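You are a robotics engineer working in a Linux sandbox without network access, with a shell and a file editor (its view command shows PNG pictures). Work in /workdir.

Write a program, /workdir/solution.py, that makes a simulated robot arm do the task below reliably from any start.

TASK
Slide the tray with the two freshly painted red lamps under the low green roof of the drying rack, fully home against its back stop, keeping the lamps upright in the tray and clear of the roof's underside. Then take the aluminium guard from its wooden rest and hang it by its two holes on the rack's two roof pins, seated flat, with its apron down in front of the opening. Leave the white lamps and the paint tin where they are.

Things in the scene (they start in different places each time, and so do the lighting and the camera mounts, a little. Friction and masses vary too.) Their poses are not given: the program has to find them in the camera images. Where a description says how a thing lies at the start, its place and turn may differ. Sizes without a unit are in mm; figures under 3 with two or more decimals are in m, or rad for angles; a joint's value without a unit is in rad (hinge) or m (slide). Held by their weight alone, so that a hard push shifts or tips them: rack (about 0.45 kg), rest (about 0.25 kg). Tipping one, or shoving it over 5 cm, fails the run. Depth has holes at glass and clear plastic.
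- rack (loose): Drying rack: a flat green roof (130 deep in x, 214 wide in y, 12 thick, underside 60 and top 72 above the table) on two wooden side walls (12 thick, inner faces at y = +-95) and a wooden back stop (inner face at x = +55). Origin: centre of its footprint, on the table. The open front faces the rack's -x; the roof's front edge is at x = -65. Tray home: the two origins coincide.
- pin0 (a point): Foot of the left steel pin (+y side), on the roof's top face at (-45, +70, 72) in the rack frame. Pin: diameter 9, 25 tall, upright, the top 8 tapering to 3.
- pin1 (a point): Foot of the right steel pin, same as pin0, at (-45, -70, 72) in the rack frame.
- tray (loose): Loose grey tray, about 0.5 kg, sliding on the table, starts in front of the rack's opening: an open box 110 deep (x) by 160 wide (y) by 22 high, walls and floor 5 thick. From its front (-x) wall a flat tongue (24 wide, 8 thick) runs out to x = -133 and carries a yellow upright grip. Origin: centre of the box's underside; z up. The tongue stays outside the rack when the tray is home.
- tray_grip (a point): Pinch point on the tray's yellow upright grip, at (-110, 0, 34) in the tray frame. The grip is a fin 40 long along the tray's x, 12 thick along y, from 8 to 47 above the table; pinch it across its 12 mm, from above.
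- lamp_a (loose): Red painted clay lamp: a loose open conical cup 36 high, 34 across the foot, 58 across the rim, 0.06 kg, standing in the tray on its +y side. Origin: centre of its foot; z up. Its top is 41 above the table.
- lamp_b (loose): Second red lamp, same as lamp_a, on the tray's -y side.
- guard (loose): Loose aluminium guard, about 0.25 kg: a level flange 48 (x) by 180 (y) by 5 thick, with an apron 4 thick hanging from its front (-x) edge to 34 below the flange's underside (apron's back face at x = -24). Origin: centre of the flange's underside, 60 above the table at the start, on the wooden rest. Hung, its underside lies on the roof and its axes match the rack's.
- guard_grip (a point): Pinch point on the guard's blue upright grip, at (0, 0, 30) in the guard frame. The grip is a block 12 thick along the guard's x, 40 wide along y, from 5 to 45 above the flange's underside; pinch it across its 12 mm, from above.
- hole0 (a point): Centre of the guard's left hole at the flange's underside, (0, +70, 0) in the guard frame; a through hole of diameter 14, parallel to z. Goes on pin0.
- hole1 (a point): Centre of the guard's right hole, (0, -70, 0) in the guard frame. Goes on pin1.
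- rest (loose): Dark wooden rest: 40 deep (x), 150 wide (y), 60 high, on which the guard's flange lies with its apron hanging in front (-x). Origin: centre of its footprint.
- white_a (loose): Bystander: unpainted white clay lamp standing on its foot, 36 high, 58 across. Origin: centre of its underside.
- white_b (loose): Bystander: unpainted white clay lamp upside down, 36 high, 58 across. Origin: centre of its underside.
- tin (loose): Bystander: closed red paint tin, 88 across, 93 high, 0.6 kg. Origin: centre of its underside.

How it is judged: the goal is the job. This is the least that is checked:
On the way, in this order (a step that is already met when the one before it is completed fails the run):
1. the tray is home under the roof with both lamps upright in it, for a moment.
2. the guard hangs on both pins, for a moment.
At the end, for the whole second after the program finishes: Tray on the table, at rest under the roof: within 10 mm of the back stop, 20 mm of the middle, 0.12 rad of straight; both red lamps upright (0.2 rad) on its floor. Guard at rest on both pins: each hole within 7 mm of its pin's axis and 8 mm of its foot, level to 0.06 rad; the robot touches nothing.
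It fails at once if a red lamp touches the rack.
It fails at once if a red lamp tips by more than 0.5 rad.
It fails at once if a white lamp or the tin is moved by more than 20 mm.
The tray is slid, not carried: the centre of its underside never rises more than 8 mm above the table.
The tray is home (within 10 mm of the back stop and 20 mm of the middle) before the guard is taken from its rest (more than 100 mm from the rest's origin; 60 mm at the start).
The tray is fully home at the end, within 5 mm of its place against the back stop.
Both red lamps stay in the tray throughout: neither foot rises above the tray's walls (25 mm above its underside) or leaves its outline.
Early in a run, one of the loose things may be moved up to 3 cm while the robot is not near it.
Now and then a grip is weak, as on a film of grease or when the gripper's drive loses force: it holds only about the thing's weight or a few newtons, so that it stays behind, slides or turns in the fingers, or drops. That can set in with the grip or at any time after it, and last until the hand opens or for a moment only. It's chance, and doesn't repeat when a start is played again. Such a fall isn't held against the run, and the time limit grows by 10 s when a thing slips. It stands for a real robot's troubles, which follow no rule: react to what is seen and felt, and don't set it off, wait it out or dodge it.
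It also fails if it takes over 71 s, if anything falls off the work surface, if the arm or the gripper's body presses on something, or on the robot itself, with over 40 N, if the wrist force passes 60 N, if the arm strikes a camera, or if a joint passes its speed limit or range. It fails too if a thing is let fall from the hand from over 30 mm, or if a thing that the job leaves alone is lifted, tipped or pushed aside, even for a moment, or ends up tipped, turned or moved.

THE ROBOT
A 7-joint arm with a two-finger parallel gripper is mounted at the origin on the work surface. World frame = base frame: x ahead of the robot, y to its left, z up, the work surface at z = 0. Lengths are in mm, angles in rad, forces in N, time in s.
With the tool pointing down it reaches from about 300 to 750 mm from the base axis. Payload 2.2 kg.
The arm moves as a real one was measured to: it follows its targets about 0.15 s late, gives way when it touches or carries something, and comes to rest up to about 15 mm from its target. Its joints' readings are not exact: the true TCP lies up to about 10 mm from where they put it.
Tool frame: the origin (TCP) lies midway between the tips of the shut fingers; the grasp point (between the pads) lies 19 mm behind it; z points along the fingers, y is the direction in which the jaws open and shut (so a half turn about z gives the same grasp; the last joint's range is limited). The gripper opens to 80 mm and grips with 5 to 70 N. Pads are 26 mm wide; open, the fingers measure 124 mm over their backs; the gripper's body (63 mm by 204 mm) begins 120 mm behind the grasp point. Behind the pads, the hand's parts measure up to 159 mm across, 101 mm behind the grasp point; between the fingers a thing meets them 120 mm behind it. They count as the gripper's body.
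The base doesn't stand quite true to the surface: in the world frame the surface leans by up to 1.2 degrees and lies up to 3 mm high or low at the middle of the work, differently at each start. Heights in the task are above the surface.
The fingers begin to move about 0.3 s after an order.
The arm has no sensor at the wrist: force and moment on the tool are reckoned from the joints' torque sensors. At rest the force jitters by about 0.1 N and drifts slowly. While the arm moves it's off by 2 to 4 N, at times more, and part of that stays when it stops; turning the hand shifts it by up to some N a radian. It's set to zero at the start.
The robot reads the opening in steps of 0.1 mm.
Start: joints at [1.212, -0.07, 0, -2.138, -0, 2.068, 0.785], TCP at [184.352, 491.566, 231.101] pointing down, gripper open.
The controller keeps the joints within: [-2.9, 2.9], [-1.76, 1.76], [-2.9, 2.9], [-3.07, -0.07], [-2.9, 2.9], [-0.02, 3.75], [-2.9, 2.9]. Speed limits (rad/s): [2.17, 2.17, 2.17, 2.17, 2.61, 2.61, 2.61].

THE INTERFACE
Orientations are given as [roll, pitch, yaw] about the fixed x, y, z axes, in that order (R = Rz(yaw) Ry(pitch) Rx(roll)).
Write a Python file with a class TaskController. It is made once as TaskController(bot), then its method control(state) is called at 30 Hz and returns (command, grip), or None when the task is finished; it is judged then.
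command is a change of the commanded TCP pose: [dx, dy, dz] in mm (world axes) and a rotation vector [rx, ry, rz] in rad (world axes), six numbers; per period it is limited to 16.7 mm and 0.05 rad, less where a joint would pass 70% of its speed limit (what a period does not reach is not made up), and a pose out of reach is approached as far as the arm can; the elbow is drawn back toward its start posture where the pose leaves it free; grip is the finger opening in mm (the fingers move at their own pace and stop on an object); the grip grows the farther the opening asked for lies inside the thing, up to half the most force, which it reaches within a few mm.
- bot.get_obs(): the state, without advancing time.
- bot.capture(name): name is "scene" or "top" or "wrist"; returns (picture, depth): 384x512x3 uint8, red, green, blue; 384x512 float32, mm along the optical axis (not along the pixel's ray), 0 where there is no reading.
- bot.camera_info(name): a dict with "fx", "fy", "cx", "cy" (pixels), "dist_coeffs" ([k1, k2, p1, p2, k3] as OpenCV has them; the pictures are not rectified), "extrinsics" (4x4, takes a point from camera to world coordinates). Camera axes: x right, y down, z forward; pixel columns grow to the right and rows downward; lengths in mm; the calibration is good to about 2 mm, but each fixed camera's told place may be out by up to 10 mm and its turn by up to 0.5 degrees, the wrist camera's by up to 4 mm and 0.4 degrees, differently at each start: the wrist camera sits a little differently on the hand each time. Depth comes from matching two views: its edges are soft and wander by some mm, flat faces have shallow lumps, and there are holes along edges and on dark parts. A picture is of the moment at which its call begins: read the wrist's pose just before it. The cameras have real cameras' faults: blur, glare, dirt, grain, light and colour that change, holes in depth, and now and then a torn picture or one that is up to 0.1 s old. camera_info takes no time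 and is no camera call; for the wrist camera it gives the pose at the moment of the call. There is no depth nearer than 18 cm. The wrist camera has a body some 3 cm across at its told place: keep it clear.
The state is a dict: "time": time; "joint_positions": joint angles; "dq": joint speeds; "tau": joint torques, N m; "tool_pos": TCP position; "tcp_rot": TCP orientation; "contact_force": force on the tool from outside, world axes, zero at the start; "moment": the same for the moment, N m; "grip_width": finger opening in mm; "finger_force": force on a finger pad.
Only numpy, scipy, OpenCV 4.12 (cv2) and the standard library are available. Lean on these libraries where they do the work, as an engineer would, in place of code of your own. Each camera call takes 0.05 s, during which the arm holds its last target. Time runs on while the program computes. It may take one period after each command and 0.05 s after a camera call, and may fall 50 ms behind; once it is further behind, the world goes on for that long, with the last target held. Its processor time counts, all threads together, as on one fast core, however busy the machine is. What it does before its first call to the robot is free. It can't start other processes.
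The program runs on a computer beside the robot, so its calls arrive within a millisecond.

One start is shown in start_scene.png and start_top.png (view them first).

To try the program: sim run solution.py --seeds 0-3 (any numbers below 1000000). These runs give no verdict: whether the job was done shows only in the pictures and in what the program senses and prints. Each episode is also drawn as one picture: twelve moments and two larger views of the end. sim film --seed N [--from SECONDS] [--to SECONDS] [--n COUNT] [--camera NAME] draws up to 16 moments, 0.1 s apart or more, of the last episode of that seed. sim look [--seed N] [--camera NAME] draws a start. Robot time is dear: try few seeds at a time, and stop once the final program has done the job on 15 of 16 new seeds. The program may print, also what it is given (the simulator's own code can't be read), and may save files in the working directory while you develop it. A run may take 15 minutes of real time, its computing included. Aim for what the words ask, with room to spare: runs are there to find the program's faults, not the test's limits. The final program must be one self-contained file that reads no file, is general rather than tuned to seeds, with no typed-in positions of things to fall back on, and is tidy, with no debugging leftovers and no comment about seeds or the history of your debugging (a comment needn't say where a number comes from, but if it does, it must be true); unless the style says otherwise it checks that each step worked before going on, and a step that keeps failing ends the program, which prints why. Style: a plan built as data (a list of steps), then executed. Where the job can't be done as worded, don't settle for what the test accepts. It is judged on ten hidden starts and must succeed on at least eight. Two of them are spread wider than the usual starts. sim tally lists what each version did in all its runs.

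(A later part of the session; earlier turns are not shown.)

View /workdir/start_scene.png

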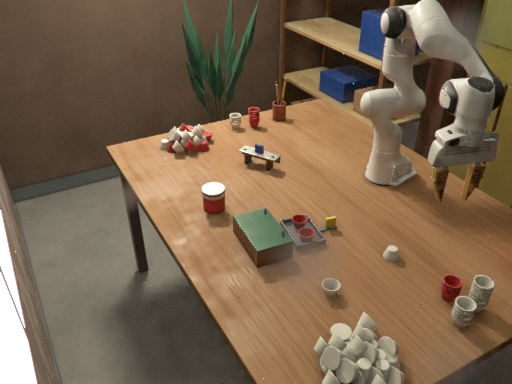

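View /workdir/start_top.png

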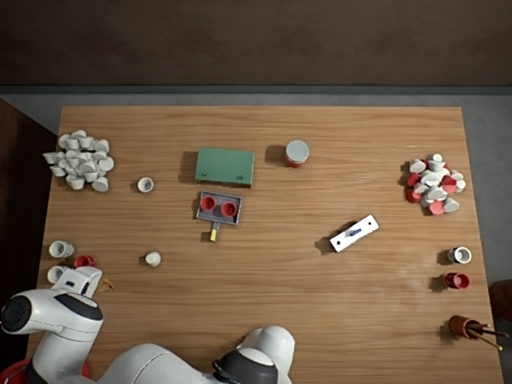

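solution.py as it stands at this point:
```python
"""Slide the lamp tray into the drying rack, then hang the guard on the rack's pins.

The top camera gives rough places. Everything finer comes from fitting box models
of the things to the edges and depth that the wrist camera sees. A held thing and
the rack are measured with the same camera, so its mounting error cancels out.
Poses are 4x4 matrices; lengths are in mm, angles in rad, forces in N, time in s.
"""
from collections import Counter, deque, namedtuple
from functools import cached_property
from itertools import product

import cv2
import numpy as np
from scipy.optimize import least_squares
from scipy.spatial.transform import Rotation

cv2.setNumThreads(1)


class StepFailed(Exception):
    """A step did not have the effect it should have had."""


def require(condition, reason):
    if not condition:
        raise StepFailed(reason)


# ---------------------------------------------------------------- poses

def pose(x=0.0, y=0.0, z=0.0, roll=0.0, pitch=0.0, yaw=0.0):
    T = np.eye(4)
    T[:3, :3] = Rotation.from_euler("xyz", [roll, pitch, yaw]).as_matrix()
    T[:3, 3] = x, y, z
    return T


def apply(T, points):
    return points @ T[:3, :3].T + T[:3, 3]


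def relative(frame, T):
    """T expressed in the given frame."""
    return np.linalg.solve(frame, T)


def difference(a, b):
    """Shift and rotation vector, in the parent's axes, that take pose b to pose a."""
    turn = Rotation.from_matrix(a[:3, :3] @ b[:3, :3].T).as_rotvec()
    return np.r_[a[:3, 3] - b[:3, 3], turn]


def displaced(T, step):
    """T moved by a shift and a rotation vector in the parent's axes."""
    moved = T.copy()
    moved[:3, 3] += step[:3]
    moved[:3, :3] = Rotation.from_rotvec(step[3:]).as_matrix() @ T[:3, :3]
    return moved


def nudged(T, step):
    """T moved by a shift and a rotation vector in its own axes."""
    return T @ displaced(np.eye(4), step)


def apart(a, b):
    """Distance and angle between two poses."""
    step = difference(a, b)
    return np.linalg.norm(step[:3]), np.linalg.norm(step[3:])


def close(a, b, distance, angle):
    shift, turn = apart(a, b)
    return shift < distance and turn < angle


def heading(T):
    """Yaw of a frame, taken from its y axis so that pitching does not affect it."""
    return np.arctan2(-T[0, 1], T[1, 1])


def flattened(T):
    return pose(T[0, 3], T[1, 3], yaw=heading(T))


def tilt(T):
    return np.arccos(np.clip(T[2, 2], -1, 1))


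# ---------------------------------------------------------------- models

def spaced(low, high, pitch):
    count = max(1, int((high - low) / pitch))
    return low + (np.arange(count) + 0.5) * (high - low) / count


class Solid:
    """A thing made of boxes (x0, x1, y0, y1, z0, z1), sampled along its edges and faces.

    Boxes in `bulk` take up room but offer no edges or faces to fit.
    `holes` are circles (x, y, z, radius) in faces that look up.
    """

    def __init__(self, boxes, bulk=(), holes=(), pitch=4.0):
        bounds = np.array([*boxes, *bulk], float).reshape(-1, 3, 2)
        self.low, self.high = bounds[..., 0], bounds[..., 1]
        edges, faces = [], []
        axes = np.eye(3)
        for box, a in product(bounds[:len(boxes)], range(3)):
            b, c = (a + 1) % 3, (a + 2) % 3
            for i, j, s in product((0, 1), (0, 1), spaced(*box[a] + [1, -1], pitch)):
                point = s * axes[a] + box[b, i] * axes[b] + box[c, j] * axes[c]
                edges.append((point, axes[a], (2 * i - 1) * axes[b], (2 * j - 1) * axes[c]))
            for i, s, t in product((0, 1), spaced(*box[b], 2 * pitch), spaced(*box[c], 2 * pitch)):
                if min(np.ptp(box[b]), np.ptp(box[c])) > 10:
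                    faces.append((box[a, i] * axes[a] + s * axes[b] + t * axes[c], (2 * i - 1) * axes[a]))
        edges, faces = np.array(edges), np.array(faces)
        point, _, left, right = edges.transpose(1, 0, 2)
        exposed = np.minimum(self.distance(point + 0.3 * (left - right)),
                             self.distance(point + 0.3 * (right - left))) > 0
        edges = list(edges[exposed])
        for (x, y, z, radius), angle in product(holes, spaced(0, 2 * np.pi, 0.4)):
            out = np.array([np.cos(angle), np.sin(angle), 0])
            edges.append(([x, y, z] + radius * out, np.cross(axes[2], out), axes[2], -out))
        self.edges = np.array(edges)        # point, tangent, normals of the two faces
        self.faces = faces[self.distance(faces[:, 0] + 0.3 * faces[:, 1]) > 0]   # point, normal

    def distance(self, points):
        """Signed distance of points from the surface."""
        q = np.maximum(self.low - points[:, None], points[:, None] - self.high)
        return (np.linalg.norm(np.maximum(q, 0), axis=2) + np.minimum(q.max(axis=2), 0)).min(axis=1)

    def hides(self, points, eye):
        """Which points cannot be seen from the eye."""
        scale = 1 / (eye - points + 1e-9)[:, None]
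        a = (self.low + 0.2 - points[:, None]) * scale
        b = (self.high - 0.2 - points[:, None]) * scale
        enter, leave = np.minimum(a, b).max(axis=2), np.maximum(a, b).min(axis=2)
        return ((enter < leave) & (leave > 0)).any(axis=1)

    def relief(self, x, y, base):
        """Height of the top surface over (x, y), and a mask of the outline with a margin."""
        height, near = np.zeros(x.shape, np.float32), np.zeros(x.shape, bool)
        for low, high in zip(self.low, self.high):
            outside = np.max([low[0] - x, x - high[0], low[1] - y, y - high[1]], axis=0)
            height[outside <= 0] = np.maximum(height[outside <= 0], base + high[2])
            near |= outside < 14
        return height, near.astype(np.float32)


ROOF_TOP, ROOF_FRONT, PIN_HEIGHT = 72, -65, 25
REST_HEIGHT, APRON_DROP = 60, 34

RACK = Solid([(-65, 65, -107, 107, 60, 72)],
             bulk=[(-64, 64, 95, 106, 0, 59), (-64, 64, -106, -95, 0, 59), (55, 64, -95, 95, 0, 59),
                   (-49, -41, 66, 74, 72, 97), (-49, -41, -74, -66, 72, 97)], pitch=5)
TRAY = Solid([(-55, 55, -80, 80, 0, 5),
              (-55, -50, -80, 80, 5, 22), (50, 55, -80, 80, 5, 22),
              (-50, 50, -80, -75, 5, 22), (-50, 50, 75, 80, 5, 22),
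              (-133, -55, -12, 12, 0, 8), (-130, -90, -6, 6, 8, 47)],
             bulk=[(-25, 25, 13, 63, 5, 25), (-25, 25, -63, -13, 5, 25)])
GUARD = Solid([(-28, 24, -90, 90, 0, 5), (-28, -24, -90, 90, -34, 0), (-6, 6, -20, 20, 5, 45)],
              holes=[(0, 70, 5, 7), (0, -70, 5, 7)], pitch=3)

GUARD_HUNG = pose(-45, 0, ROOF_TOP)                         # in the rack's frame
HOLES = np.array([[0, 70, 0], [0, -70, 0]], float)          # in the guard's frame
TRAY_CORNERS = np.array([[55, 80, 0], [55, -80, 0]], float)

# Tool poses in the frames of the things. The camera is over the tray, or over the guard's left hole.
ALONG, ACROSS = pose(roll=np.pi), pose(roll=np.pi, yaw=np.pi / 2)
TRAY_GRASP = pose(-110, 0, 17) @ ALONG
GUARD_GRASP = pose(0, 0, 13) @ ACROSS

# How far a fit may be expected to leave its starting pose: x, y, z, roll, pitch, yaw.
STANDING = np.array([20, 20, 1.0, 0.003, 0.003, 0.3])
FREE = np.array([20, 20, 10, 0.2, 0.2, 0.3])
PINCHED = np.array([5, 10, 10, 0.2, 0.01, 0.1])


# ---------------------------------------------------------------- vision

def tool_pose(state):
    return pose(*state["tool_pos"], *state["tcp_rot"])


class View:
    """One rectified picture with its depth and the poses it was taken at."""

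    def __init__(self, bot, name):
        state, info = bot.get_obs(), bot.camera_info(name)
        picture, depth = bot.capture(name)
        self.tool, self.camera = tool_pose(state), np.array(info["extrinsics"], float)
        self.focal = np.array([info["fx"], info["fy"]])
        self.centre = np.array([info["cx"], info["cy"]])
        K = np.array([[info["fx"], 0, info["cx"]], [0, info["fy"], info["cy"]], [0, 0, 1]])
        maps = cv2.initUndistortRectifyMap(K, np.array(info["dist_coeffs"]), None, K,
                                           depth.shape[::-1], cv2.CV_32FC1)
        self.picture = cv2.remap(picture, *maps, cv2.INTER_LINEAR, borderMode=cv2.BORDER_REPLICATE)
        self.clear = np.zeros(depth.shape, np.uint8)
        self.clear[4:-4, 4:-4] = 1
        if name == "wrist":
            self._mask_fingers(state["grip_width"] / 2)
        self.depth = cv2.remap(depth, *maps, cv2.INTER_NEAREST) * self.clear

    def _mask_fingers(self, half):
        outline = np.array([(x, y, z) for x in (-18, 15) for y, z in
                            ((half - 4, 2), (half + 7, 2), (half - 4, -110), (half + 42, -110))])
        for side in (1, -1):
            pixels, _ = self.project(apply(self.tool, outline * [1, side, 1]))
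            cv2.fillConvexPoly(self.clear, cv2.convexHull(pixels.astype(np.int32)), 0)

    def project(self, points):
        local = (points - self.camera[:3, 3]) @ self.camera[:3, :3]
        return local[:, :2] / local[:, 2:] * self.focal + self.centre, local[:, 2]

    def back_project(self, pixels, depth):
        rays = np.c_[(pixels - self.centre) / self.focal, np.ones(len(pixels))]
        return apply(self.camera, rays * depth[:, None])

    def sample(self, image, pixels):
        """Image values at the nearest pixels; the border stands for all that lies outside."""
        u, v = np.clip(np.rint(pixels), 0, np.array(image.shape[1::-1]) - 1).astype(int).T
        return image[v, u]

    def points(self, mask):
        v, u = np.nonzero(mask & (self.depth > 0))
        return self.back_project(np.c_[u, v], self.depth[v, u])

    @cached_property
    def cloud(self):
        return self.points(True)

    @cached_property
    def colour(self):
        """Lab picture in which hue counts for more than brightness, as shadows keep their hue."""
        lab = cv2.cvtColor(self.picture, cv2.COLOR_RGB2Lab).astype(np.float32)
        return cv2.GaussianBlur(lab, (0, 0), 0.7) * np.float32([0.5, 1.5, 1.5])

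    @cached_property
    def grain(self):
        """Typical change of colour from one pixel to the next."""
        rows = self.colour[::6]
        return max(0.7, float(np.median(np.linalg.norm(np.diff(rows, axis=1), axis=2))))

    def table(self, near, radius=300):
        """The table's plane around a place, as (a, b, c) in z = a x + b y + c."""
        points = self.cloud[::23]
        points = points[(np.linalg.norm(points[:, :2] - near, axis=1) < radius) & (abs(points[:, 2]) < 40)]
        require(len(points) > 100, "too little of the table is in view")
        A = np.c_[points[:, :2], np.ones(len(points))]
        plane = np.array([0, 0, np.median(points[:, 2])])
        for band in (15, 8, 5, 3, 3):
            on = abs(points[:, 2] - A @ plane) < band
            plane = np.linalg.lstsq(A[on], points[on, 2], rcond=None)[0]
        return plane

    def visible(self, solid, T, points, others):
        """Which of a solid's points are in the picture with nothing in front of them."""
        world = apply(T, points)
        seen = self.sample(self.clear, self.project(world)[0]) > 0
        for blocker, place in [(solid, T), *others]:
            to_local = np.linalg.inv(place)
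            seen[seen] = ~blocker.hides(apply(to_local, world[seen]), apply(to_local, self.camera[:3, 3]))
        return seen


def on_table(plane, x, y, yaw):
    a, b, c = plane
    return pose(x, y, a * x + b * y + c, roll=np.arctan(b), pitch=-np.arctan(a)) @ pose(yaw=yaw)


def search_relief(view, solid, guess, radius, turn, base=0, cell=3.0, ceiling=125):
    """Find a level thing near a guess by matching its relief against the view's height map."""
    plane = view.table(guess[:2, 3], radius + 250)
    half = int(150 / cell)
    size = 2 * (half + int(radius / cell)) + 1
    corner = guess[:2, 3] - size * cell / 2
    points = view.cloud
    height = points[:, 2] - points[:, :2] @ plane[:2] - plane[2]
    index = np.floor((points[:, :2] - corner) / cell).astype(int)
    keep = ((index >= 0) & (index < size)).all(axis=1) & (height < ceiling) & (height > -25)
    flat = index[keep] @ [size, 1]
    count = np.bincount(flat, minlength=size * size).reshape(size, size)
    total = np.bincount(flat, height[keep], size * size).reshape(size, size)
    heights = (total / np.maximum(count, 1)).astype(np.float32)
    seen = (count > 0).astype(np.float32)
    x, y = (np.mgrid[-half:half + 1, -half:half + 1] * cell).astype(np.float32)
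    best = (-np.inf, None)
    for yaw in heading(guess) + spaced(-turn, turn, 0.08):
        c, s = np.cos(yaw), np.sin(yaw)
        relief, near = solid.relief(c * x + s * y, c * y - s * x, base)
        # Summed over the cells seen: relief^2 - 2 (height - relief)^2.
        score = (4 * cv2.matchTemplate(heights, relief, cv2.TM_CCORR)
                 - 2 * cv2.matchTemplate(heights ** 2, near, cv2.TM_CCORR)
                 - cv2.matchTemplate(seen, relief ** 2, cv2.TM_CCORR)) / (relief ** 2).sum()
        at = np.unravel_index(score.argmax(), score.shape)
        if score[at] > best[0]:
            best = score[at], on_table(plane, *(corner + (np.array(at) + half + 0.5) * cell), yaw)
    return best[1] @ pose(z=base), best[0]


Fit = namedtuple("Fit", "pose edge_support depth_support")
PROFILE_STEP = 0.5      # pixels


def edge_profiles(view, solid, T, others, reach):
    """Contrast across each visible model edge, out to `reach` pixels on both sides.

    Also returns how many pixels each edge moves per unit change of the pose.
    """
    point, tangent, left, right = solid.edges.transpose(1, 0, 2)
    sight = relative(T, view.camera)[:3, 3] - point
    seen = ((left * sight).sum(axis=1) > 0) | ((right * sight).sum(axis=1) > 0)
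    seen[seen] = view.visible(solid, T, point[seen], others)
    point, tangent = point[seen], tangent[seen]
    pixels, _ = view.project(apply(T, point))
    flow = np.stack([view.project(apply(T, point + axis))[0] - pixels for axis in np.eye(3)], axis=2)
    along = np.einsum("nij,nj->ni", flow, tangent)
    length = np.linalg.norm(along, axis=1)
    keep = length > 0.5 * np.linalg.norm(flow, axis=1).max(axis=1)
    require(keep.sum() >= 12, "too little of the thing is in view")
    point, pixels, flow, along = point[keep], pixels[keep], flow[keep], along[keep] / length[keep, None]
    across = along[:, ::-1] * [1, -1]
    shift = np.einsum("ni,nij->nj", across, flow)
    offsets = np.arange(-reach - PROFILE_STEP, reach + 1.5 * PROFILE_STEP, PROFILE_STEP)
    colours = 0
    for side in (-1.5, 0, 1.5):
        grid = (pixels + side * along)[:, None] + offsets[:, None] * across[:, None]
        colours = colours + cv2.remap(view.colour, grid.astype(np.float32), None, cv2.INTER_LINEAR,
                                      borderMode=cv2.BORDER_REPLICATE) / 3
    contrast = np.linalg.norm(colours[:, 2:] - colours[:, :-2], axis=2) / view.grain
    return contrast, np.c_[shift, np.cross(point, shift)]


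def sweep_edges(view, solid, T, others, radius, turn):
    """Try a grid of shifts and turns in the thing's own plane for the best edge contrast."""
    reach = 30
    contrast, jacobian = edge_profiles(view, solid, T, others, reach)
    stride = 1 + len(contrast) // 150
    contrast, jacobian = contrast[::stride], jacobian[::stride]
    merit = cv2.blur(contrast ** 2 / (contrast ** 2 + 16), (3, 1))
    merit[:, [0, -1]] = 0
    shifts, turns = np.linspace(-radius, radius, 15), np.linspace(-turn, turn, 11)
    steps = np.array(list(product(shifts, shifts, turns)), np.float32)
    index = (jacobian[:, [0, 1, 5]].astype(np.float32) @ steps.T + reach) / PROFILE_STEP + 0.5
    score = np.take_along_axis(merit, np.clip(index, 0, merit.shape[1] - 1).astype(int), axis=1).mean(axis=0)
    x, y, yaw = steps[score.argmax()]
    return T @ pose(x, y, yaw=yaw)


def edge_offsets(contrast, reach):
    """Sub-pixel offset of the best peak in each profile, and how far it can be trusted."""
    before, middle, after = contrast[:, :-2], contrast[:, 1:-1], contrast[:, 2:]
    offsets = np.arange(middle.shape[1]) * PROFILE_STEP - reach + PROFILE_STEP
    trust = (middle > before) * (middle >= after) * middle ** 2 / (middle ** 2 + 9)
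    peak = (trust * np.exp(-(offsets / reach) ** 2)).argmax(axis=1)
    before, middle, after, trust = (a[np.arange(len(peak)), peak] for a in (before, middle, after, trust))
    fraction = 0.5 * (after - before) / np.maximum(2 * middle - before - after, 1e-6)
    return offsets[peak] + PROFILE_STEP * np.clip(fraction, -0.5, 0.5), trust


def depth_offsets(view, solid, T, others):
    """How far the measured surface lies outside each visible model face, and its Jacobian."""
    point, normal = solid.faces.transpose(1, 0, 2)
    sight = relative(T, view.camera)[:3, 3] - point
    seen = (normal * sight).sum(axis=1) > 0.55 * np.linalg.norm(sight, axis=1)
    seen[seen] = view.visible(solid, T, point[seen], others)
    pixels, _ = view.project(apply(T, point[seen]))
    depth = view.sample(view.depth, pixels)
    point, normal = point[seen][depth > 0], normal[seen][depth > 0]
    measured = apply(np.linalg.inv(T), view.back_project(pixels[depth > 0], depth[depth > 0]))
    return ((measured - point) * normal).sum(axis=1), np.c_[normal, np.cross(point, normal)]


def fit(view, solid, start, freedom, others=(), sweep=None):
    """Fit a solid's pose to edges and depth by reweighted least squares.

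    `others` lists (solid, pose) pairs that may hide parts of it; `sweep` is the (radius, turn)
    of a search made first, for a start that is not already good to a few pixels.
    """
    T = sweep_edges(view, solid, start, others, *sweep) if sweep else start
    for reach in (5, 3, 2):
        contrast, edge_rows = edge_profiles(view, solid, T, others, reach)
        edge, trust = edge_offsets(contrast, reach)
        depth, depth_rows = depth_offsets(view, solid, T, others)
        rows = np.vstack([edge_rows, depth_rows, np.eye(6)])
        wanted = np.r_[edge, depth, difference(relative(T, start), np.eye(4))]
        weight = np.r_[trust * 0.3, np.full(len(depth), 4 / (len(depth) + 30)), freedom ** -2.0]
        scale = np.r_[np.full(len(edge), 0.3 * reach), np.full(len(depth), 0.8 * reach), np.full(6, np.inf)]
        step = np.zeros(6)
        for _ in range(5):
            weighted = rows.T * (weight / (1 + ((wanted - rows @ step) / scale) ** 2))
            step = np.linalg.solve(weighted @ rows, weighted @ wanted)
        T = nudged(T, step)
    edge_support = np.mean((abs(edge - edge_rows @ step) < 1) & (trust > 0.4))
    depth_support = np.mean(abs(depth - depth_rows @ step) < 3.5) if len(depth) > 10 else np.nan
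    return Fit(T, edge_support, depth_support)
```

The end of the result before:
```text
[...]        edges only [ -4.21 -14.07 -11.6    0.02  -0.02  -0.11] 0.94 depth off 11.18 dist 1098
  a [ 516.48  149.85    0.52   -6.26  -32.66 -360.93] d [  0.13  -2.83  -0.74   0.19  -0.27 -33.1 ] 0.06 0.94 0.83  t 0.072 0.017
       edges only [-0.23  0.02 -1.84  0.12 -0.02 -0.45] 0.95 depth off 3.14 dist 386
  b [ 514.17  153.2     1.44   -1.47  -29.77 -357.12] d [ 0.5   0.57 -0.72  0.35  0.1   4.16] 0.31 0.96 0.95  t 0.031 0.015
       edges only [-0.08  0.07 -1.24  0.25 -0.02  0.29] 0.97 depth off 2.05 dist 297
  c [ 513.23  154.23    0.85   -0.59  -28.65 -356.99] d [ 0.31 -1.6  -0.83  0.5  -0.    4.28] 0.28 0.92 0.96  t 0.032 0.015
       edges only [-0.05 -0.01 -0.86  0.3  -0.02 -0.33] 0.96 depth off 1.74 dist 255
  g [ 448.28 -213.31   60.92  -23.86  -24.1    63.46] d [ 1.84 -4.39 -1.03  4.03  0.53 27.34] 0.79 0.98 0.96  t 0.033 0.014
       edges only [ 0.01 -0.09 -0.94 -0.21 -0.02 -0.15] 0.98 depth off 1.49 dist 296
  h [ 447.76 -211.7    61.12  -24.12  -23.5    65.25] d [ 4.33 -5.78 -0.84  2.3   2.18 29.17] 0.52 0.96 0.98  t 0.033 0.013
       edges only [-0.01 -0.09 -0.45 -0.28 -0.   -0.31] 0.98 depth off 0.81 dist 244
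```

```bash
cd /workdir; python3 - <<'E'
s=open('solution.py').read()
def rep(a,b):
    global s
    assert a in s,a
    s=s.replace(a,b)
rep("""    `holes` are circles (x, y, z, radius) in faces that look up.
""","""    `holes` are circles (x, y, z, radius) in faces that look up. The outline of a
    top with rounded edges is seen `rounding` below it.
""")
rep("holes=(), pitch=4.0)","holes=(), rounding=0.0, pitch=4.0)")
rep("""        edges = list(edges[exposed])
""","""        point[:, 2] -= rounding * ((left + right)[:, 2] > 0)
        edges = list(edges[exposed])
""")
rep("(-49, -41, -74, -66, 72, 97)], pitch=5)","(-49, -41, -74, -66, 72, 97)], rounding=1.5, pitch=4)")
rep("(-25, 25, 13, 63, 5, 25), (-25, 25, -63, -13, 5, 25)","(-25, 25, 13, 63, 5, 28), (-25, 25, -63, -13, 5, 28)")
rep("def __init__(self, bot, name):","def __init__(self, bot, name, depth_gain=1.0):")
rep("cv2.INTER_NEAREST) * self.clear","cv2.INTER_NEAREST) * self.clear * depth_gain")
rep("""    heights = (total / np.maximum(count, 1)).astype(np.float32)
    seen = (count > 0).astype(np.float32)
""","""    seen = (count > 0).astype(np.float32)

    def soften(image):
        return cv2.GaussianBlur(image.astype(np.float32), (0, 0), 4 / cell)

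    heights = seen * soften(total / np.maximum(count, 1)) / np.maximum(soften(seen), 1e-3)
""")
rep("""c * y - s * x, base)
""","""c * y - s * x, base)
        relief = soften(relief)
""")
rep("STANDING = np.array([20, 20, 1.0, 0.003, 0.003, 0.3])\nFREE = np.array([20, 20, 10, 0.2, 0.2, 0.3])\nPINCHED = np.array([5, 10, 10, 0.2, 0.01, 0.1])",
"""STANDING = np.array([20, 20, 2, 0.004, 0.004, 0.3])
LEVEL = np.array([20, 20, 20, 0.004, 0.004, 0.3])
FREE = np.array([20, 20, 10, 0.2, 0.2, 0.3])
PINCHED = np.array([5, 10, 10, 0.2, 0.01, 0.1])""")
rep("""GUARD_HUNG =""","""HAND = Solid([], bulk=[(-14, 14, -27, 27, -25, 0), (-16, 16, -45, 45, -70, -25),     # partly open
                       (-32, 32, -80, 80, -139, -70), (-32, 32, -102, 102, -220, -139)])

GUARD_HUNG =""")
rep("edges, faces = np.array(edges), np.array(faces)","edges, faces = np.reshape(edges, (-1, 4, 3)), np.reshape(faces, (-1, 2, 3))")
s+='''

def supported(found, what, edges=0.7):
    """The pose of a fit, provided that the picture bears it out."""
    require(found.edge_support > edges and not found.depth_support < 0.55,
            f"the {what} is not clearly seen (edges {found.edge_support:.2f}, depth {found.depth_support:.2f})")
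    return found.pose


def search_tumbled_guard(view, guess, others):
    """Find the guard in any attitude: fit its surface to the depth around its blue grip."""
    red, green, blue = cv2.blur(view.picture, (3, 3)).astype(np.float32).transpose(2, 0, 1)
    grip = view.points((blue > 1.3 * red + 12) & (blue > 1.15 * green + 5))
    grip = grip[np.linalg.norm(grip[:, :2] - guess[:2, 3], axis=1) < 220]
    require(len(grip) > 20, "the guard's blue grip is not in view")
    centre = np.median(grip, axis=0)
    plane = view.table(centre[:2])
    points = view.cloud[np.linalg.norm(view.cloud - centre, axis=1) < 105]
    points = points[points[:, 2] - points[:, :2] @ plane[:2] - plane[2] > 4]
    for solid, place in others:
        points = points[solid.distance(apply(np.linalg.inv(place), points)) > 3]
    require(len(points) > 100, "there is no guard around the blue patch")
    points = points[::1 + len(points) // 250]
    fits = []
    for turn, pitch in product((0, 0.6, -0.6, 1.2, -1.2), (0, 0.6, -0.6)):
        start = pose(*centre, pitch=pitch, yaw=heading(guess) + turn) @ pose(z=-40)
        step = least_squares(lambda p: GUARD.distance(apply(np.linalg.inv(nudged(start, p)), points)),
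                             np.zeros(6), loss="cauchy", f_scale=3, x_scale=[1, 1, 1, 0.02, 0.02, 0.02],
                             max_nfev=15).x
        fits.append(fit(view, GUARD, nudged(start, step), FREE, others, sweep=(7, 0.05)))
        if min(fits[-1].edge_support, fits[-1].depth_support) > 0.85:
            break
    return max(fits, key=lambda found: found.edge_support + np.nan_to_num(found.depth_support))


# ---------------------------------------------------------------- motion

PERIOD = 1 / 30
OPEN, AJAR, SHUT = 80, 40, 0


class Arm:
    """Follows a target pose, with an outer loop that works off friction and sag.

    The motion methods are generators that yield once per control period.
    """

    LAG = 0.13
    PROPORTIONAL, INTEGRAL = 0.25, 3.0
    ERROR_LIMIT = np.array([5, 5, 5, 0.03, 0.03, 0.03])

    def __init__(self, state):
        self.opening = OPEN
        self.sense(state)
        self.stay()

    def sense(self, state):
        self.time, self.tool = state["time"], tool_pose(state)
        self.force, self.width = np.array(state["contact_force"]), state["grip_width"]

    def stay(self):
        """Take the present pose as the target, without changing the command."""
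        self.target = self.sent = self.tool
        self.history = deque([(self.time, self.tool)], maxlen=12)
        self.error = np.zeros(6)

    def command(self):
        due = min(self.history, key=lambda entry: abs(self.time - self.LAG - entry[0]))[1]
        error = np.clip(difference(due, self.tool), -self.ERROR_LIMIT, self.ERROR_LIMIT)
        step = (difference(self.target, self.sent) + self.PROPORTIONAL * (error - self.error)
                + self.INTEGRAL * PERIOD * error)
        self.sent, self.error = self.target, error
        self.history.append((self.time, self.target))
        return step

    def move(self, goal, speed=220, turn_rate=0.75, held=np.eye(4), until=None):
        """Move the tool, or a frame `held` in it, straight to a goal at the given mean speeds.

        Returns True if `until` cut the move short.
        """
        start, to_tool = self.target @ held, np.linalg.inv(held)
        distance, angle = apart(goal, start)
        duration = max(distance / speed, angle / turn_rate, np.sqrt(distance / 150), 0.2)
        for u in np.linspace(0, 1, int(duration / PERIOD) + 1)[1:]:
            self.target = displaced(start, difference(goal, start) * u * u * (3 - 2 * u)) @ to_tool
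            yield
            if until and until():
                return True
        return False

    def settle(self, tolerance=2.0, patience=1.0, until=None):
        """Wait until the tool has come to rest near its target, or for `patience` at most."""
        end, calm = self.time + patience, 0
        while self.time < end and calm < 3:
            before = self.tool
            yield
            if until and until():
                return
            still = close(self.tool, before, 0.12 * tolerance, 0.001 * tolerance)
            calm = calm + 1 if still and close(self.tool, self.target, tolerance, 0.008 * tolerance) else 0

    def wait(self, duration):
        end = self.time + duration
        while self.time < end:
            yield

    def grip(self, opening):
        """Work the fingers and wait until they stop."""
        self.opening = opening
        yield from self.wait(0.45)
        for _ in range(40):
            before = self.width
            yield from self.wait(0.06)
            if abs(self.width - before) < 0.2:
                break

    @property
    def holding(self):
        return self.opening == SHUT and 6 < self.width < 18


# ---------------------------------------------------------------- the job

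CLEAR_HEIGHT = 150      # the fingertips pass over everything on the way
CARRY_HEIGHT = 140      # of the guard's flange: its apron passes over the pins and the tin
STAGING_X = -138        # of the tray's centre in the rack's frame, just outside the opening
OVERTRAVEL = 2.5        # of the push, to be sure of touching the back stop
TOUCH_FORCE = 4.0


class Job:
    """What is known of the scene, and the actions that the plan is made of."""

    def __init__(self, bot, arm):
        self.bot, self.arm = bot, arm
        self.rack = self.tray = self.guard = None
        self.rack_from_afar = None      # as the scene camera saw it when the wrist camera did
        self.in_hand = None             # pose of the held thing in the tool's frame
        self.depth_gain = 1.0
        self.jaw_offset = 0.0           # tool y at which the wrist camera sees the jaws meet
        self.guard_grasp = GUARD_GRASP
        self.guard_hung = False

    # ---- looking

    def wrist_view(self):
        return View(self.bot, "wrist", self.depth_gain)

    def measure(self, read):
        """Mean of the poses that `read` finds in two wrist pictures that agree."""
        readings, reason = [], "the pictures do not agree"
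        for _ in range(5):
            try:
                poses = read(self.wrist_view())
            except StepFailed as failure:
                reason = str(failure)
            else:
                for earlier in readings:
                    if all(close(a, b, 2.0, 0.025) for a, b in zip(poses, earlier)):
                        return [displaced(b, difference(a, b) / 2) for a, b in zip(poses, earlier)]
                readings.append(poses)
            yield
        raise StepFailed(reason)

    def rack_in_scene_camera(self):
        """The rack's pose by the scene camera, or None if that has no clear sight of it."""
        try:
            view = View(self.bot, "scene")
            start, _ = search_relief(view, RACK, self.rack, 70, 0.3, cell=5)
            return supported(fit(view, RACK, start, STANDING, sweep=(7, 0.07)), "rack", 0.5)
        except StepFailed:
            return None

    def rack_was_moved(self):
        for _ in range(2):
            now = None if self.rack_from_afar is None else self.rack_in_scene_camera()
            if now is None or close(now, self.rack_from_afar, 6, 0.04):
                return False
        return True

    def see_rack(self, view, others=(), sweep=(10, 0.06)):
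        return supported(fit(view, RACK, self.rack, STANDING, others, sweep), "rack", 0.6)

    def see_held_tray(self, view):
        found = fit(view, TRAY, view.tool @ self.in_hand, STANDING, [(RACK, self.rack)], (8, 0.06))
        return relative(view.tool, supported(found, "tray", 0.55))

    def see_held_guard(self, view):
        """The guard's pose in the tool's frame; it may have slid or swung between the pads."""
        pivot, best = pose(z=30), None
        for swing, sag in product((0, 0.15, -0.15, 0.3, -0.3), (0, 8, 16)):
            start = view.tool @ self.in_hand @ pose(z=-sag) @ pivot @ pose(roll=swing) @ np.linalg.inv(pivot)
            found = fit(view, GUARD, start, PINCHED, sweep=(7, 0.04))
            if best is None or found.edge_support > best.edge_support:
                best = found
            if best.edge_support > 0.85:
                break
        return relative(view.tool, supported(best, "guard", 0.65))

    def see_guard_and_rack(self, view):
        in_hand = self.see_held_guard(view)
        return in_hand, self.see_rack(view, [(GUARD, view.tool @ in_hand)])

    # ---- moving

    def let_go(self):
        """Open the hand and draw it back along its fingers."""
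        if self.arm.opening == SHUT:
            self.arm.stay()
            yield from self.arm.grip(AJAR)
            yield from self.arm.move(self.arm.target @ pose(z=-45))

    def go_and_look(self, goal):
        """Take the empty hand to a viewpoint, over the top of everything."""
        arm = self.arm
        yield from self.let_go()
        if arm.target[2, 3] < CLEAR_HEIGHT - 25 and np.linalg.norm((goal - arm.target)[:2, 3]) > 30:
            yield from arm.move(pose(z=CLEAR_HEIGHT - arm.target[2, 3]) @ arm.target)
        arm.opening = OPEN
        yield from arm.move(goal)
        yield from arm.settle(5)

    def pinch(self, grasp):
        """Reach down along the fingers and shut them on a grip."""
        arm, free = self.arm, self.arm.force
        blocked = yield from arm.move(grasp, speed=60, until=lambda: np.linalg.norm(arm.force - free) > 12)
        if blocked:
            yield from arm.move(grasp @ pose(z=-60))
            raise StepFailed("the fingers struck something")
        yield from arm.settle(1.5)
        yield from arm.grip(SHUT)
        arm.stay()
        require(arm.holding, f"the fingers shut to {arm.width:.1f} mm, not on the grip")

    def touch_down(self, goal, speed):
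        """Lower the held guard toward a goal until it bears on something."""
        arm, free = self.arm, self.arm.force[2]

        def bearing():
            return arm.force[2] - free > TOUCH_FORCE or not arm.holding

        if not (yield from arm.move(goal, speed, held=self.in_hand, until=bearing)):
            yield from arm.settle(until=bearing)
        arm.stay()

    # ---- steps: finding things

    def survey(self):
        view = View(self.bot, "top")
        ahead = pose(x=525)     # the middle of the arm's reach
        self.rack, rack_score = search_relief(view, RACK, ahead, 450, 1.2, cell=5)
        self.guard, guard_score = search_relief(view, GUARD, ahead, 520, 1.5, REST_HEIGHT, cell=5)
        yield
        require(rack_score > 0.4, "the top camera does not find the rack")
        require(guard_score > 0.3, "the top camera does not find the guard")

    def find_rack(self):
        def read(view):
            start, _ = search_relief(view, RACK, self.rack, 70, 0.3)
            outline = fit(view, RACK, start, LEVEL, sweep=(7, 0.07), use_depth=False)
            rack = supported(outline, "rack")
            # The roof's known size gives its distance, and so the scale of the depth readings.
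            too_near, _ = depth_offsets(view, RACK, rack, ())
            require(len(too_near) > 50, "there is no depth on the roof")
            distance = relative(rack, view.camera)[2, 3] - ROOF_TOP
            self.depth_gain *= 1 + np.clip(np.median(too_near) / distance, -0.03, 0.03)
            return [rack]

        yield from self.go_and_look(self.rack @ pose(-65, 0, 165) @ ALONG)
        self.rack, = yield from self.measure(read)
        self.rack_from_afar = self.rack_in_scene_camera()

    # ---- steps: the tray

    def find_tray(self):
        if self.tray is None:
            guess, radius, turn = self.rack @ pose(-165), 110, 0.8
            viewpoint = guess @ pose(-45, 0, 175)
        else:
            guess, radius, turn = self.tray, 50, 0.35
            viewpoint = guess @ pose(-110, 0, 130)

        def read(view):
            start, _ = search_relief(view, TRAY, guess, radius, turn, ceiling=55)
            return [supported(fit(view, TRAY, start, STANDING, [(RACK, self.rack)], (7, 0.07)), "tray", 0.6)]

        yield from self.go_and_look(viewpoint @ ALONG)
        self.tray, = yield from self.measure(read)

    def grasp_tray(self):
        def read(view):
            return [supported(fit(view, TRAY, self.tray, STANDING, [(RACK, self.rack)], (7, 0.04)), "tray", 0.6)]

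        arm, grasp = self.arm, TRAY_GRASP @ pose(y=-self.jaw_offset)
        arm.opening = AJAR
        yield from arm.move(self.tray @ grasp @ pose(z=-60))
        yield from arm.settle(3)
        self.tray, = yield from self.measure(read)
        yield from self.pinch(self.tray @ grasp)
        self.in_hand = relative(arm.tool, self.tray)
        self.in_hand, = yield from self.measure(lambda view: [self.see_held_tray(view)])
        self.jaw_offset = np.clip((self.in_hand @ TRAY_GRASP)[1, 3], -6, 6)

    def tray_in_rack(self, tool):
        return flattened(relative(self.rack, tool @ self.in_hand))

    def slide_tray(self, x, speed, tolerance=2.0):
        """Slide the held tray to a place on the rack's middle line, watching for slip."""
        arm, next_look, doubts = self.arm, self.arm.time + 0.3, 0

        def watch():
            nonlocal next_look, doubts
            require(arm.holding, "the tray's grip slid out of the fingers")
            if arm.time > next_look:
                try:
                    grasp = self.see_held_tray(self.wrist_view()) @ TRAY_GRASP
                    firm = close(grasp, self.in_hand @ TRAY_GRASP, 7, 0.12)
                except StepFailed:
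                    firm = False
                doubts = 0 if firm else doubts + 1
                next_look = arm.time + (0.4 if firm else 0)
                require(doubts < 2, "the tray slips in the fingers")

        try:
            held = relative(arm.target, self.rack @ self.tray_in_rack(arm.target))
            yield from arm.move(self.rack @ pose(x), speed, 0.25, held, until=watch)
            yield from arm.settle(tolerance, 1.2)
        finally:
            self.tray = self.rack @ self.tray_in_rack(arm.tool)
        self.in_hand, = yield from self.measure(lambda view: [self.see_held_tray(view)])

    def line_up_tray(self):
        place = self.tray_in_rack(self.arm.tool)
        corners = apply(place, TRAY_CORNERS)
        inside = corners[:, 0].max() > ROOF_FRONT and abs(corners[:, 1]).max() < 96
        x = place[0, 3] if inside else STAGING_X
        overlap = corners[:, 0].max() - (ROOF_FRONT - 6)
        if overlap > 0 and not inside:
            held = relative(self.arm.target, self.rack @ place)
            yield from self.arm.move(self.rack @ pose(-overlap - 4) @ place, 40, held=held)
        for _ in range(3):
            if abs(place[1, 3]) < 3 and abs(heading(place)) < 0.025:
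                break
            yield from self.slide_tray(x, 40)
            place = self.tray_in_rack(self.arm.tool)
        require(abs(apply(place, TRAY_CORNERS)[:, 1]).max() < 88, "the tray does not come into line")
        require(not self.rack_was_moved(), "the rack has been moved")

    def push_tray_home(self):
        for x, speed, tolerance in ((-35, 55, 2.5), (OVERTRAVEL, 30, 1.0)):
            if self.tray_in_rack(self.arm.tool)[0, 3] < x - 5 or x > 0:
                yield from self.slide_tray(x, speed, tolerance)

    def check_tray(self):
        def read(view):
            guard = [(GUARD, self.rack @ GUARD_HUNG)] if self.guard_hung else []
            rack = self.see_rack(view, guard, (14, 0.08))
            start, _ = search_relief(view, TRAY, rack, 40, 0.12, ceiling=55)
            start = rack @ flattened(relative(rack, start))
            return rack, supported(fit(view, TRAY, start, STANDING, [(RACK, rack), *guard], (7, 0.07)), "tray", 0.6)

        yield from self.go_and_look(self.rack @ pose(-110, 0, CLEAR_HEIGHT) @ ALONG)
        self.rack, self.tray = yield from self.measure(read)
        place = relative(self.rack, self.tray)
        gap, aside = -place[0, 3], place[1, 3]
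        print(f"tray: {gap:.1f} mm from the back stop, {aside:.1f} mm aside, turned {heading(place):.3f} rad")
        require(gap < 2.5 and abs(aside) < 4 and abs(heading(place)) < 0.05, "the tray is not fully home")

    # ---- steps: the guard

    def hole_errors(self, guard):
        """Offsets of the guard's holes from the feet of their pins."""
        return apply(relative(self.rack @ GUARD_HUNG, guard), HOLES) - HOLES

    def find_guard(self):
        def read(view):
            nonlocal obstacles
            obstacles, others = view.cloud[::5], [(RACK, self.rack)]
            base = ROOF_TOP if close(self.guard, self.rack @ GUARD_HUNG, 50, 0.5) else REST_HEIGHT
            start = self.guard if base == ROOF_TOP else search_relief(view, GUARD, self.guard, 70, 0.4, base)[0]
            try:
                return [supported(fit(view, GUARD, start, FREE, others, (7, 0.07)), "guard", 0.8)]
            except StepFailed:
                return [supported(search_tumbled_guard(view, self.guard, others), "guard", 0.65)]

        obstacles = None
        x, y = self.guard[:2, 3]
        yield from self.go_and_look(pose(x, y, yaw=heading(self.guard)) @ pose(0, -25, 185) @ ACROSS)
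        self.guard, = yield from self.measure(read)
        if close(self.guard, self.rack @ GUARD_HUNG, 30, 0.3):
            self.rack, = yield from self.measure(lambda view: [self.see_rack(view, [(GUARD, self.guard)])])
            errors = self.hole_errors(self.guard)
            off_axis, height = np.linalg.norm(errors[:, :2], axis=1).max(), errors[:, 2].max()
            lean = tilt(relative(self.rack, self.guard))
            print(f"guard: holes {off_axis:.1f} mm off the pins, {height:.1f} mm up, leaning {lean:.3f} rad")
            self.guard_hung = off_axis < 5 and height < 4 and lean < 0.05
        if not self.guard_hung:
            self.guard_grasp = self.choose_guard_grasp(obstacles)

    def choose_guard_grasp(self, obstacles):
        """Grasp a leaning guard as squarely as the things around it allow."""
        require(tilt(self.guard) < 1.0, "the guard lies with its grip out of reach from above")
        obstacles = obstacles[GUARD.distance(apply(np.linalg.inv(self.guard), obstacles)) > 8]
        lean, pivot = np.arcsin(-self.guard[2, 0]), pose(z=32)
        for share in (0, 0.25, 0.5, 0.75):
            grasp = pivot @ pose(pitch=-share * lean) @ relative(pivot, GUARD_GRASP)
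            if (HAND.distance(apply(np.linalg.inv(self.guard @ grasp), obstacles)) < 2).sum() < 10:
                return grasp @ pose(y=-self.jaw_offset)
        raise StepFailed("there is no room for the hand at the guard")

    def grasp_guard(self):
        def read(view):
            return [supported(fit(view, GUARD, self.guard, FREE, [(RACK, self.rack)], (7, 0.04)), "guard", 0.6)]

        arm = self.arm
        arm.opening = AJAR
        yield from arm.move(self.guard @ self.guard_grasp @ pose(z=-55))
        yield from arm.settle(3)
        self.guard, = yield from self.measure(read)
        yield from self.pinch(self.guard @ self.guard_grasp)
        self.in_hand = pose(y=self.jaw_offset) @ np.linalg.inv(GUARD_GRASP)

    def lift_guard(self):
        """Lift the guard a little and see that it comes along; if not, set it down again."""
        arm, start = self.arm, self.arm.target
        try:
            gripped, = yield from self.measure(lambda view: [self.see_held_guard(view)])
            yield from arm.move(pose(z=14) @ start)
            yield from arm.settle(3, 0.5)
            require(arm.holding, "the guard stayed behind")
            self.in_hand, = yield from self.measure(lambda view: [self.see_held_guard(view)])
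            require(close(self.in_hand, gripped, 5, 0.1), "the guard slips in the fingers")
        except StepFailed:
            yield from arm.move(start)
            yield from arm.settle()
            raise

    def guard_lost(self):
        """True once the fingers are empty; until then, keeps track of where the guard is."""
        if self.arm.holding:
            self.guard = self.arm.tool @ self.in_hand
        return not self.arm.holding

    def move_guard(self, goal, speed=150):
        require(not self.guard_lost(), "the guard is not in the fingers")
        lost = yield from self.arm.move(goal, speed, 0.6, self.in_hand, until=self.guard_lost)
        require(not lost, "the guard fell from the fingers")

    def carry_guard(self):
        guard = self.arm.target @ self.in_hand
        over_pins = self.rack @ GUARD_HUNG @ pose(-4, 0, CARRY_HEIGHT - ROOF_TOP)
        yield from self.move_guard(pose(z=max(0, over_pins[2, 3] - guard[2, 3])) @ guard)
        yield from self.move_guard(over_pins)

    def align_guard(self):
        """Bring the holes over the pins: first from afar, then with the apron at the roof's edge."""
        arm = self.arm
        yield from arm.settle(3)
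        require(not self.guard_lost(), "the guard fell from the fingers")
        self.in_hand, self.rack = yield from self.measure(self.see_guard_and_rack)
        for back in (2, 0, 0, 0):
            yield from self.move_guard(self.rack @ GUARD_HUNG @ pose(-back, 0, PIN_HEIGHT + 7), 50)
            yield from arm.settle(1.0)
            require(not self.guard_lost(), "the guard fell from the fingers")
            self.in_hand, self.rack = yield from self.measure(self.see_guard_and_rack)
            if np.linalg.norm(self.hole_errors(arm.tool @ self.in_hand)[:, :2], axis=1).max() < 1.5 + 0.0:
                return

    def seat_guard(self):
        arm = self.arm
        yield from self.touch_down(self.rack @ GUARD_HUNG @ pose(z=-5), 18)
        require(not self.guard_lost(), "the guard fell from the fingers")
        self.in_hand, = yield from self.measure(lambda view: [self.see_held_guard(view)])
        self.guard = arm.tool @ self.in_hand
        height = self.hole_errors(self.guard)[:, 2]
        require(height.max() < 7, f"the guard stopped {height.max():.0f} mm above the roof")

    def check_guard(self):
        yield from self.find_guard()
        require(self.guard_hung, "the guard does not hang on both pins")


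# ---------------------------------------------------------------- the plan

# After a failure the plan resumes at `retry`. Steps with `unless_hung` are passed over once the guard hangs.
Step = namedtuple("Step", "name action retry unless_hung", defaults=[False])
MAX_FAILURES = 4

PLAN = [
    Step("survey", Job.survey, retry="survey"),
    Step("find rack", Job.find_rack, retry="find rack"),
    Step("find tray", Job.find_tray, retry="find tray"),
    Step("grasp tray", Job.grasp_tray, retry="find tray"),
    Step("line up tray", Job.line_up_tray, retry="find rack"),
    Step("push tray home", Job.push_tray_home, retry="find tray"),
    Step("check tray", Job.check_tray, retry="find tray"),
    Step("find guard", Job.find_guard, retry="find guard", unless_hung=True),
    Step("grasp guard", Job.grasp_guard, retry="find guard", unless_hung=True),
    Step("lift guard", Job.lift_guard, retry="find guard", unless_hung=True),
    Step("carry guard", Job.carry_guard, retry="find guard", unless_hung=True),
    Step("align guard", Job.align_guard, retry="carry guard", unless_hung=True),
    Step("seat guard", Job.seat_guard, retry="carry guard", unless_hung=True),
    Step("check guard", Job.check_guard, retry="find guard", unless_hung=True),
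    Step("check tray again", Job.check_tray, retry="find tray"),
]


def execute(plan, job):
    """Run the steps in order, going back after a failure; give up on a step that keeps failing."""
    names, failures, index = [step.name for step in plan], Counter(), 0
    while index < len(plan):
        step = plan[index]
        index += 1
        if step.unless_hung and job.guard_hung:
            continue
        try:
            yield from step.action(job)
        except StepFailed as failure:
            failures[step.name] += 1
            print(f"{job.arm.time:.1f} s: '{step.name}' failed: {failure}")
            if failures[step.name] == MAX_FAILURES:
                print(f"giving up: '{step.name}' failed {MAX_FAILURES} times")
                return
            index = names.index(step.retry)
    print(f"{job.arm.time:.1f} s: the tray is home and the guard hangs on its pins")


class TaskController:
    def __init__(self, bot):
        self.bot = bot
        self.arm = Arm(bot.get_obs())
        self.steps = execute(PLAN, Job(bot, self.arm))

    def control(self, state):
        self.arm.sense(state)
        try:
            next(self.steps)
        except StopIteration:
            return None
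        self.arm.sense(self.bot.get_obs())      # time has passed if the step took pictures
        return self.arm.command(), self.arm.opening
'''
rep("others=(), sweep=None):","others=(), sweep=None, use_depth=True):")
rep("""        rows = np.vstack([edge_rows""","""        if not use_depth:
            depth, depth_rows = depth[:0], depth_rows[:0]
        rows = np.vstack([edge_rows""")
open('solution.py','w').write(s)
E
cat > tail.py <<'E'

# ======== development harness
import pickle, time as _t
np.set_printoptions(precision=2,suppress=True,linewidth=170)
_shots=[];_log=[];_fits=[];_cur=['']
class _Bot:
    def __init__(s,b): s.b=b
    def get_obs(s): s.o=s.b.get_obs(); return s.o
    def camera_info(s,n): s.c=s.b.camera_info(n); return s.c
    def capture(s,n):
        im,d=s.b.capture(n);_shots.append((n+':'+_cur[0],s.o,s.c,im,d));return im,d
_fit=fit
def fit(view,solid,start,*a,**k):
    f=_fit(view,solid,start,*a,**k)
    _fits.append((len(_shots)-1,{id(RACK):'RACK',id(TRAY):'TRAY',id(GUARD):'GUARD'}[id(solid)],start,tuple(f),view.tool));return f
def _wrap(st):
    def act(job):
        _cur[0]=st.name;_cur.append((round(job.arm.time,1),st.name));_J[:]=[job];yield from st.action(job)
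    return st._replace(action=act)
_J=[]
PLAN=[_wrap(s) for s in PLAN]
_TC=TaskController
def _fault(self,state,out): return out
#FAULT
class TaskController(_TC):
    def __init__(s,b): _TC.__init__(s,_Bot(b))
    def control(s,state):
        try: out=_TC.control(s,state)
        except Exception:
            import traceback;print(traceback.format_exc());out=None
        _log.append((_cur[0],state,s.arm.target))
        if out is None or state['time']>69:
            j=_J[0];name=f'd/r_{int(_fits[0][2][0,3])}_{int(_fits[0][2][1,3])}.pkl'
            print(name,'gain %.4f jaw %.1f'%(j.depth_gain,j.jaw_offset),' '.join(f'{n}@{t}' for t,n in _cur[1:]))
            pickle.dump((_shots,_log,_fits),open(name,'wb'));return None
        return _fault(s,state,out)
E
OMP_NUM_THREADS=1 python3 tv.py | cut -c1-150; cat solution.py tail.py > dev.py; sim run dev.py --seeds 1
```

```text
d/p1_702_126.pkl [705.   125.    -8.18  10.04  17.48 162.98] 0.87489855 [ 506.15 -265.39   53.04   10.21   17.41  203.15] 0.84272873 0.206633806228637
seed 1: stopped at 6.53 s: the program stopped with an error, or used up its computing time (6.53 s, 0.15 s of it while the program computed)
  peaks (forces smoothed over 0.04 s; joint_speed as a share of its limit): {'wrist_N': 1.33, 'joint_speed': 0.27}
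  printed:
    Traceback (most recent call last):
      File "/workdir/dev.py", line 984, in control
        j=_J[0];name=f'd/r_{int(_fits[0][2][0,3])}_{int(_fits[0][2][1,3])}.pkl'
                                ~~~~~^^^
    IndexError: list index out of range
    4.4 s: 'find rack' failed: too little of the thing is in view
    5.1 s: 'find rack' failed: too little of the thing is in view
    5.8 s: 'find rack' failed: too little of the thing is in view
    6.5 s: 'find rack' failed: too little of the thing is in view
    giving up: 'find rack' failed 4 times
seed 1 drawn, picture: /workdir/pics/film_6_1.png
1 run
Traceback (most recent call last):
  File "/workdir/tv.py", line 28, in <module>
    for tag in 'def':go(tag,RACK,r,STANDING,60,.3)
                     ~~^^^^^^^^^^^^^^^^^^^^^^^^^^^
  File "/workdir/tv.py", line 26, in go
    F=fit(v,so,T,fr,sweep=(7,.07));print(' ',tag,vec(F.pose),'d',vec(relative(T,F.pose)),'%.2f %.2f %.2f  t %.3f %.3f'%(sc,*F[1:],t1-t,time.time()-t1))
  File "/workdir/solution.py", line 392, in fit
    T = sweep_edges(view, solid, start, others, *sweep) if sweep else start
        ~~~~~~~~~~~^^^^^^^^^^^^^^^^^^^^^^^^^^^^^^^^^^^^
  File "/workdir/solution.py", line 349, in sweep_edges
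    contrast, jacobian = edge_profiles(view, solid, T, others, reach)
                         ~~~~~~~~~~~~~^^^^^^^^^^^^^^^^^^^^^^^^^^^^^^^
  File "/workdir/solution.py", line 332, in edge_profiles
    require(keep.sum() >= 12, "too little of the thing is in view")
    ~~~~~~~^^^^^^^^^^^^^^^^^^^^^^^^^^^^^^^^^^^^^^^^^^^^^^^^^^^^^^^^
  File "/workdir/solution.py", line 26, in require
    raise StepFailed(reason)
solution.StepFailed: too little of the thing is in view
```

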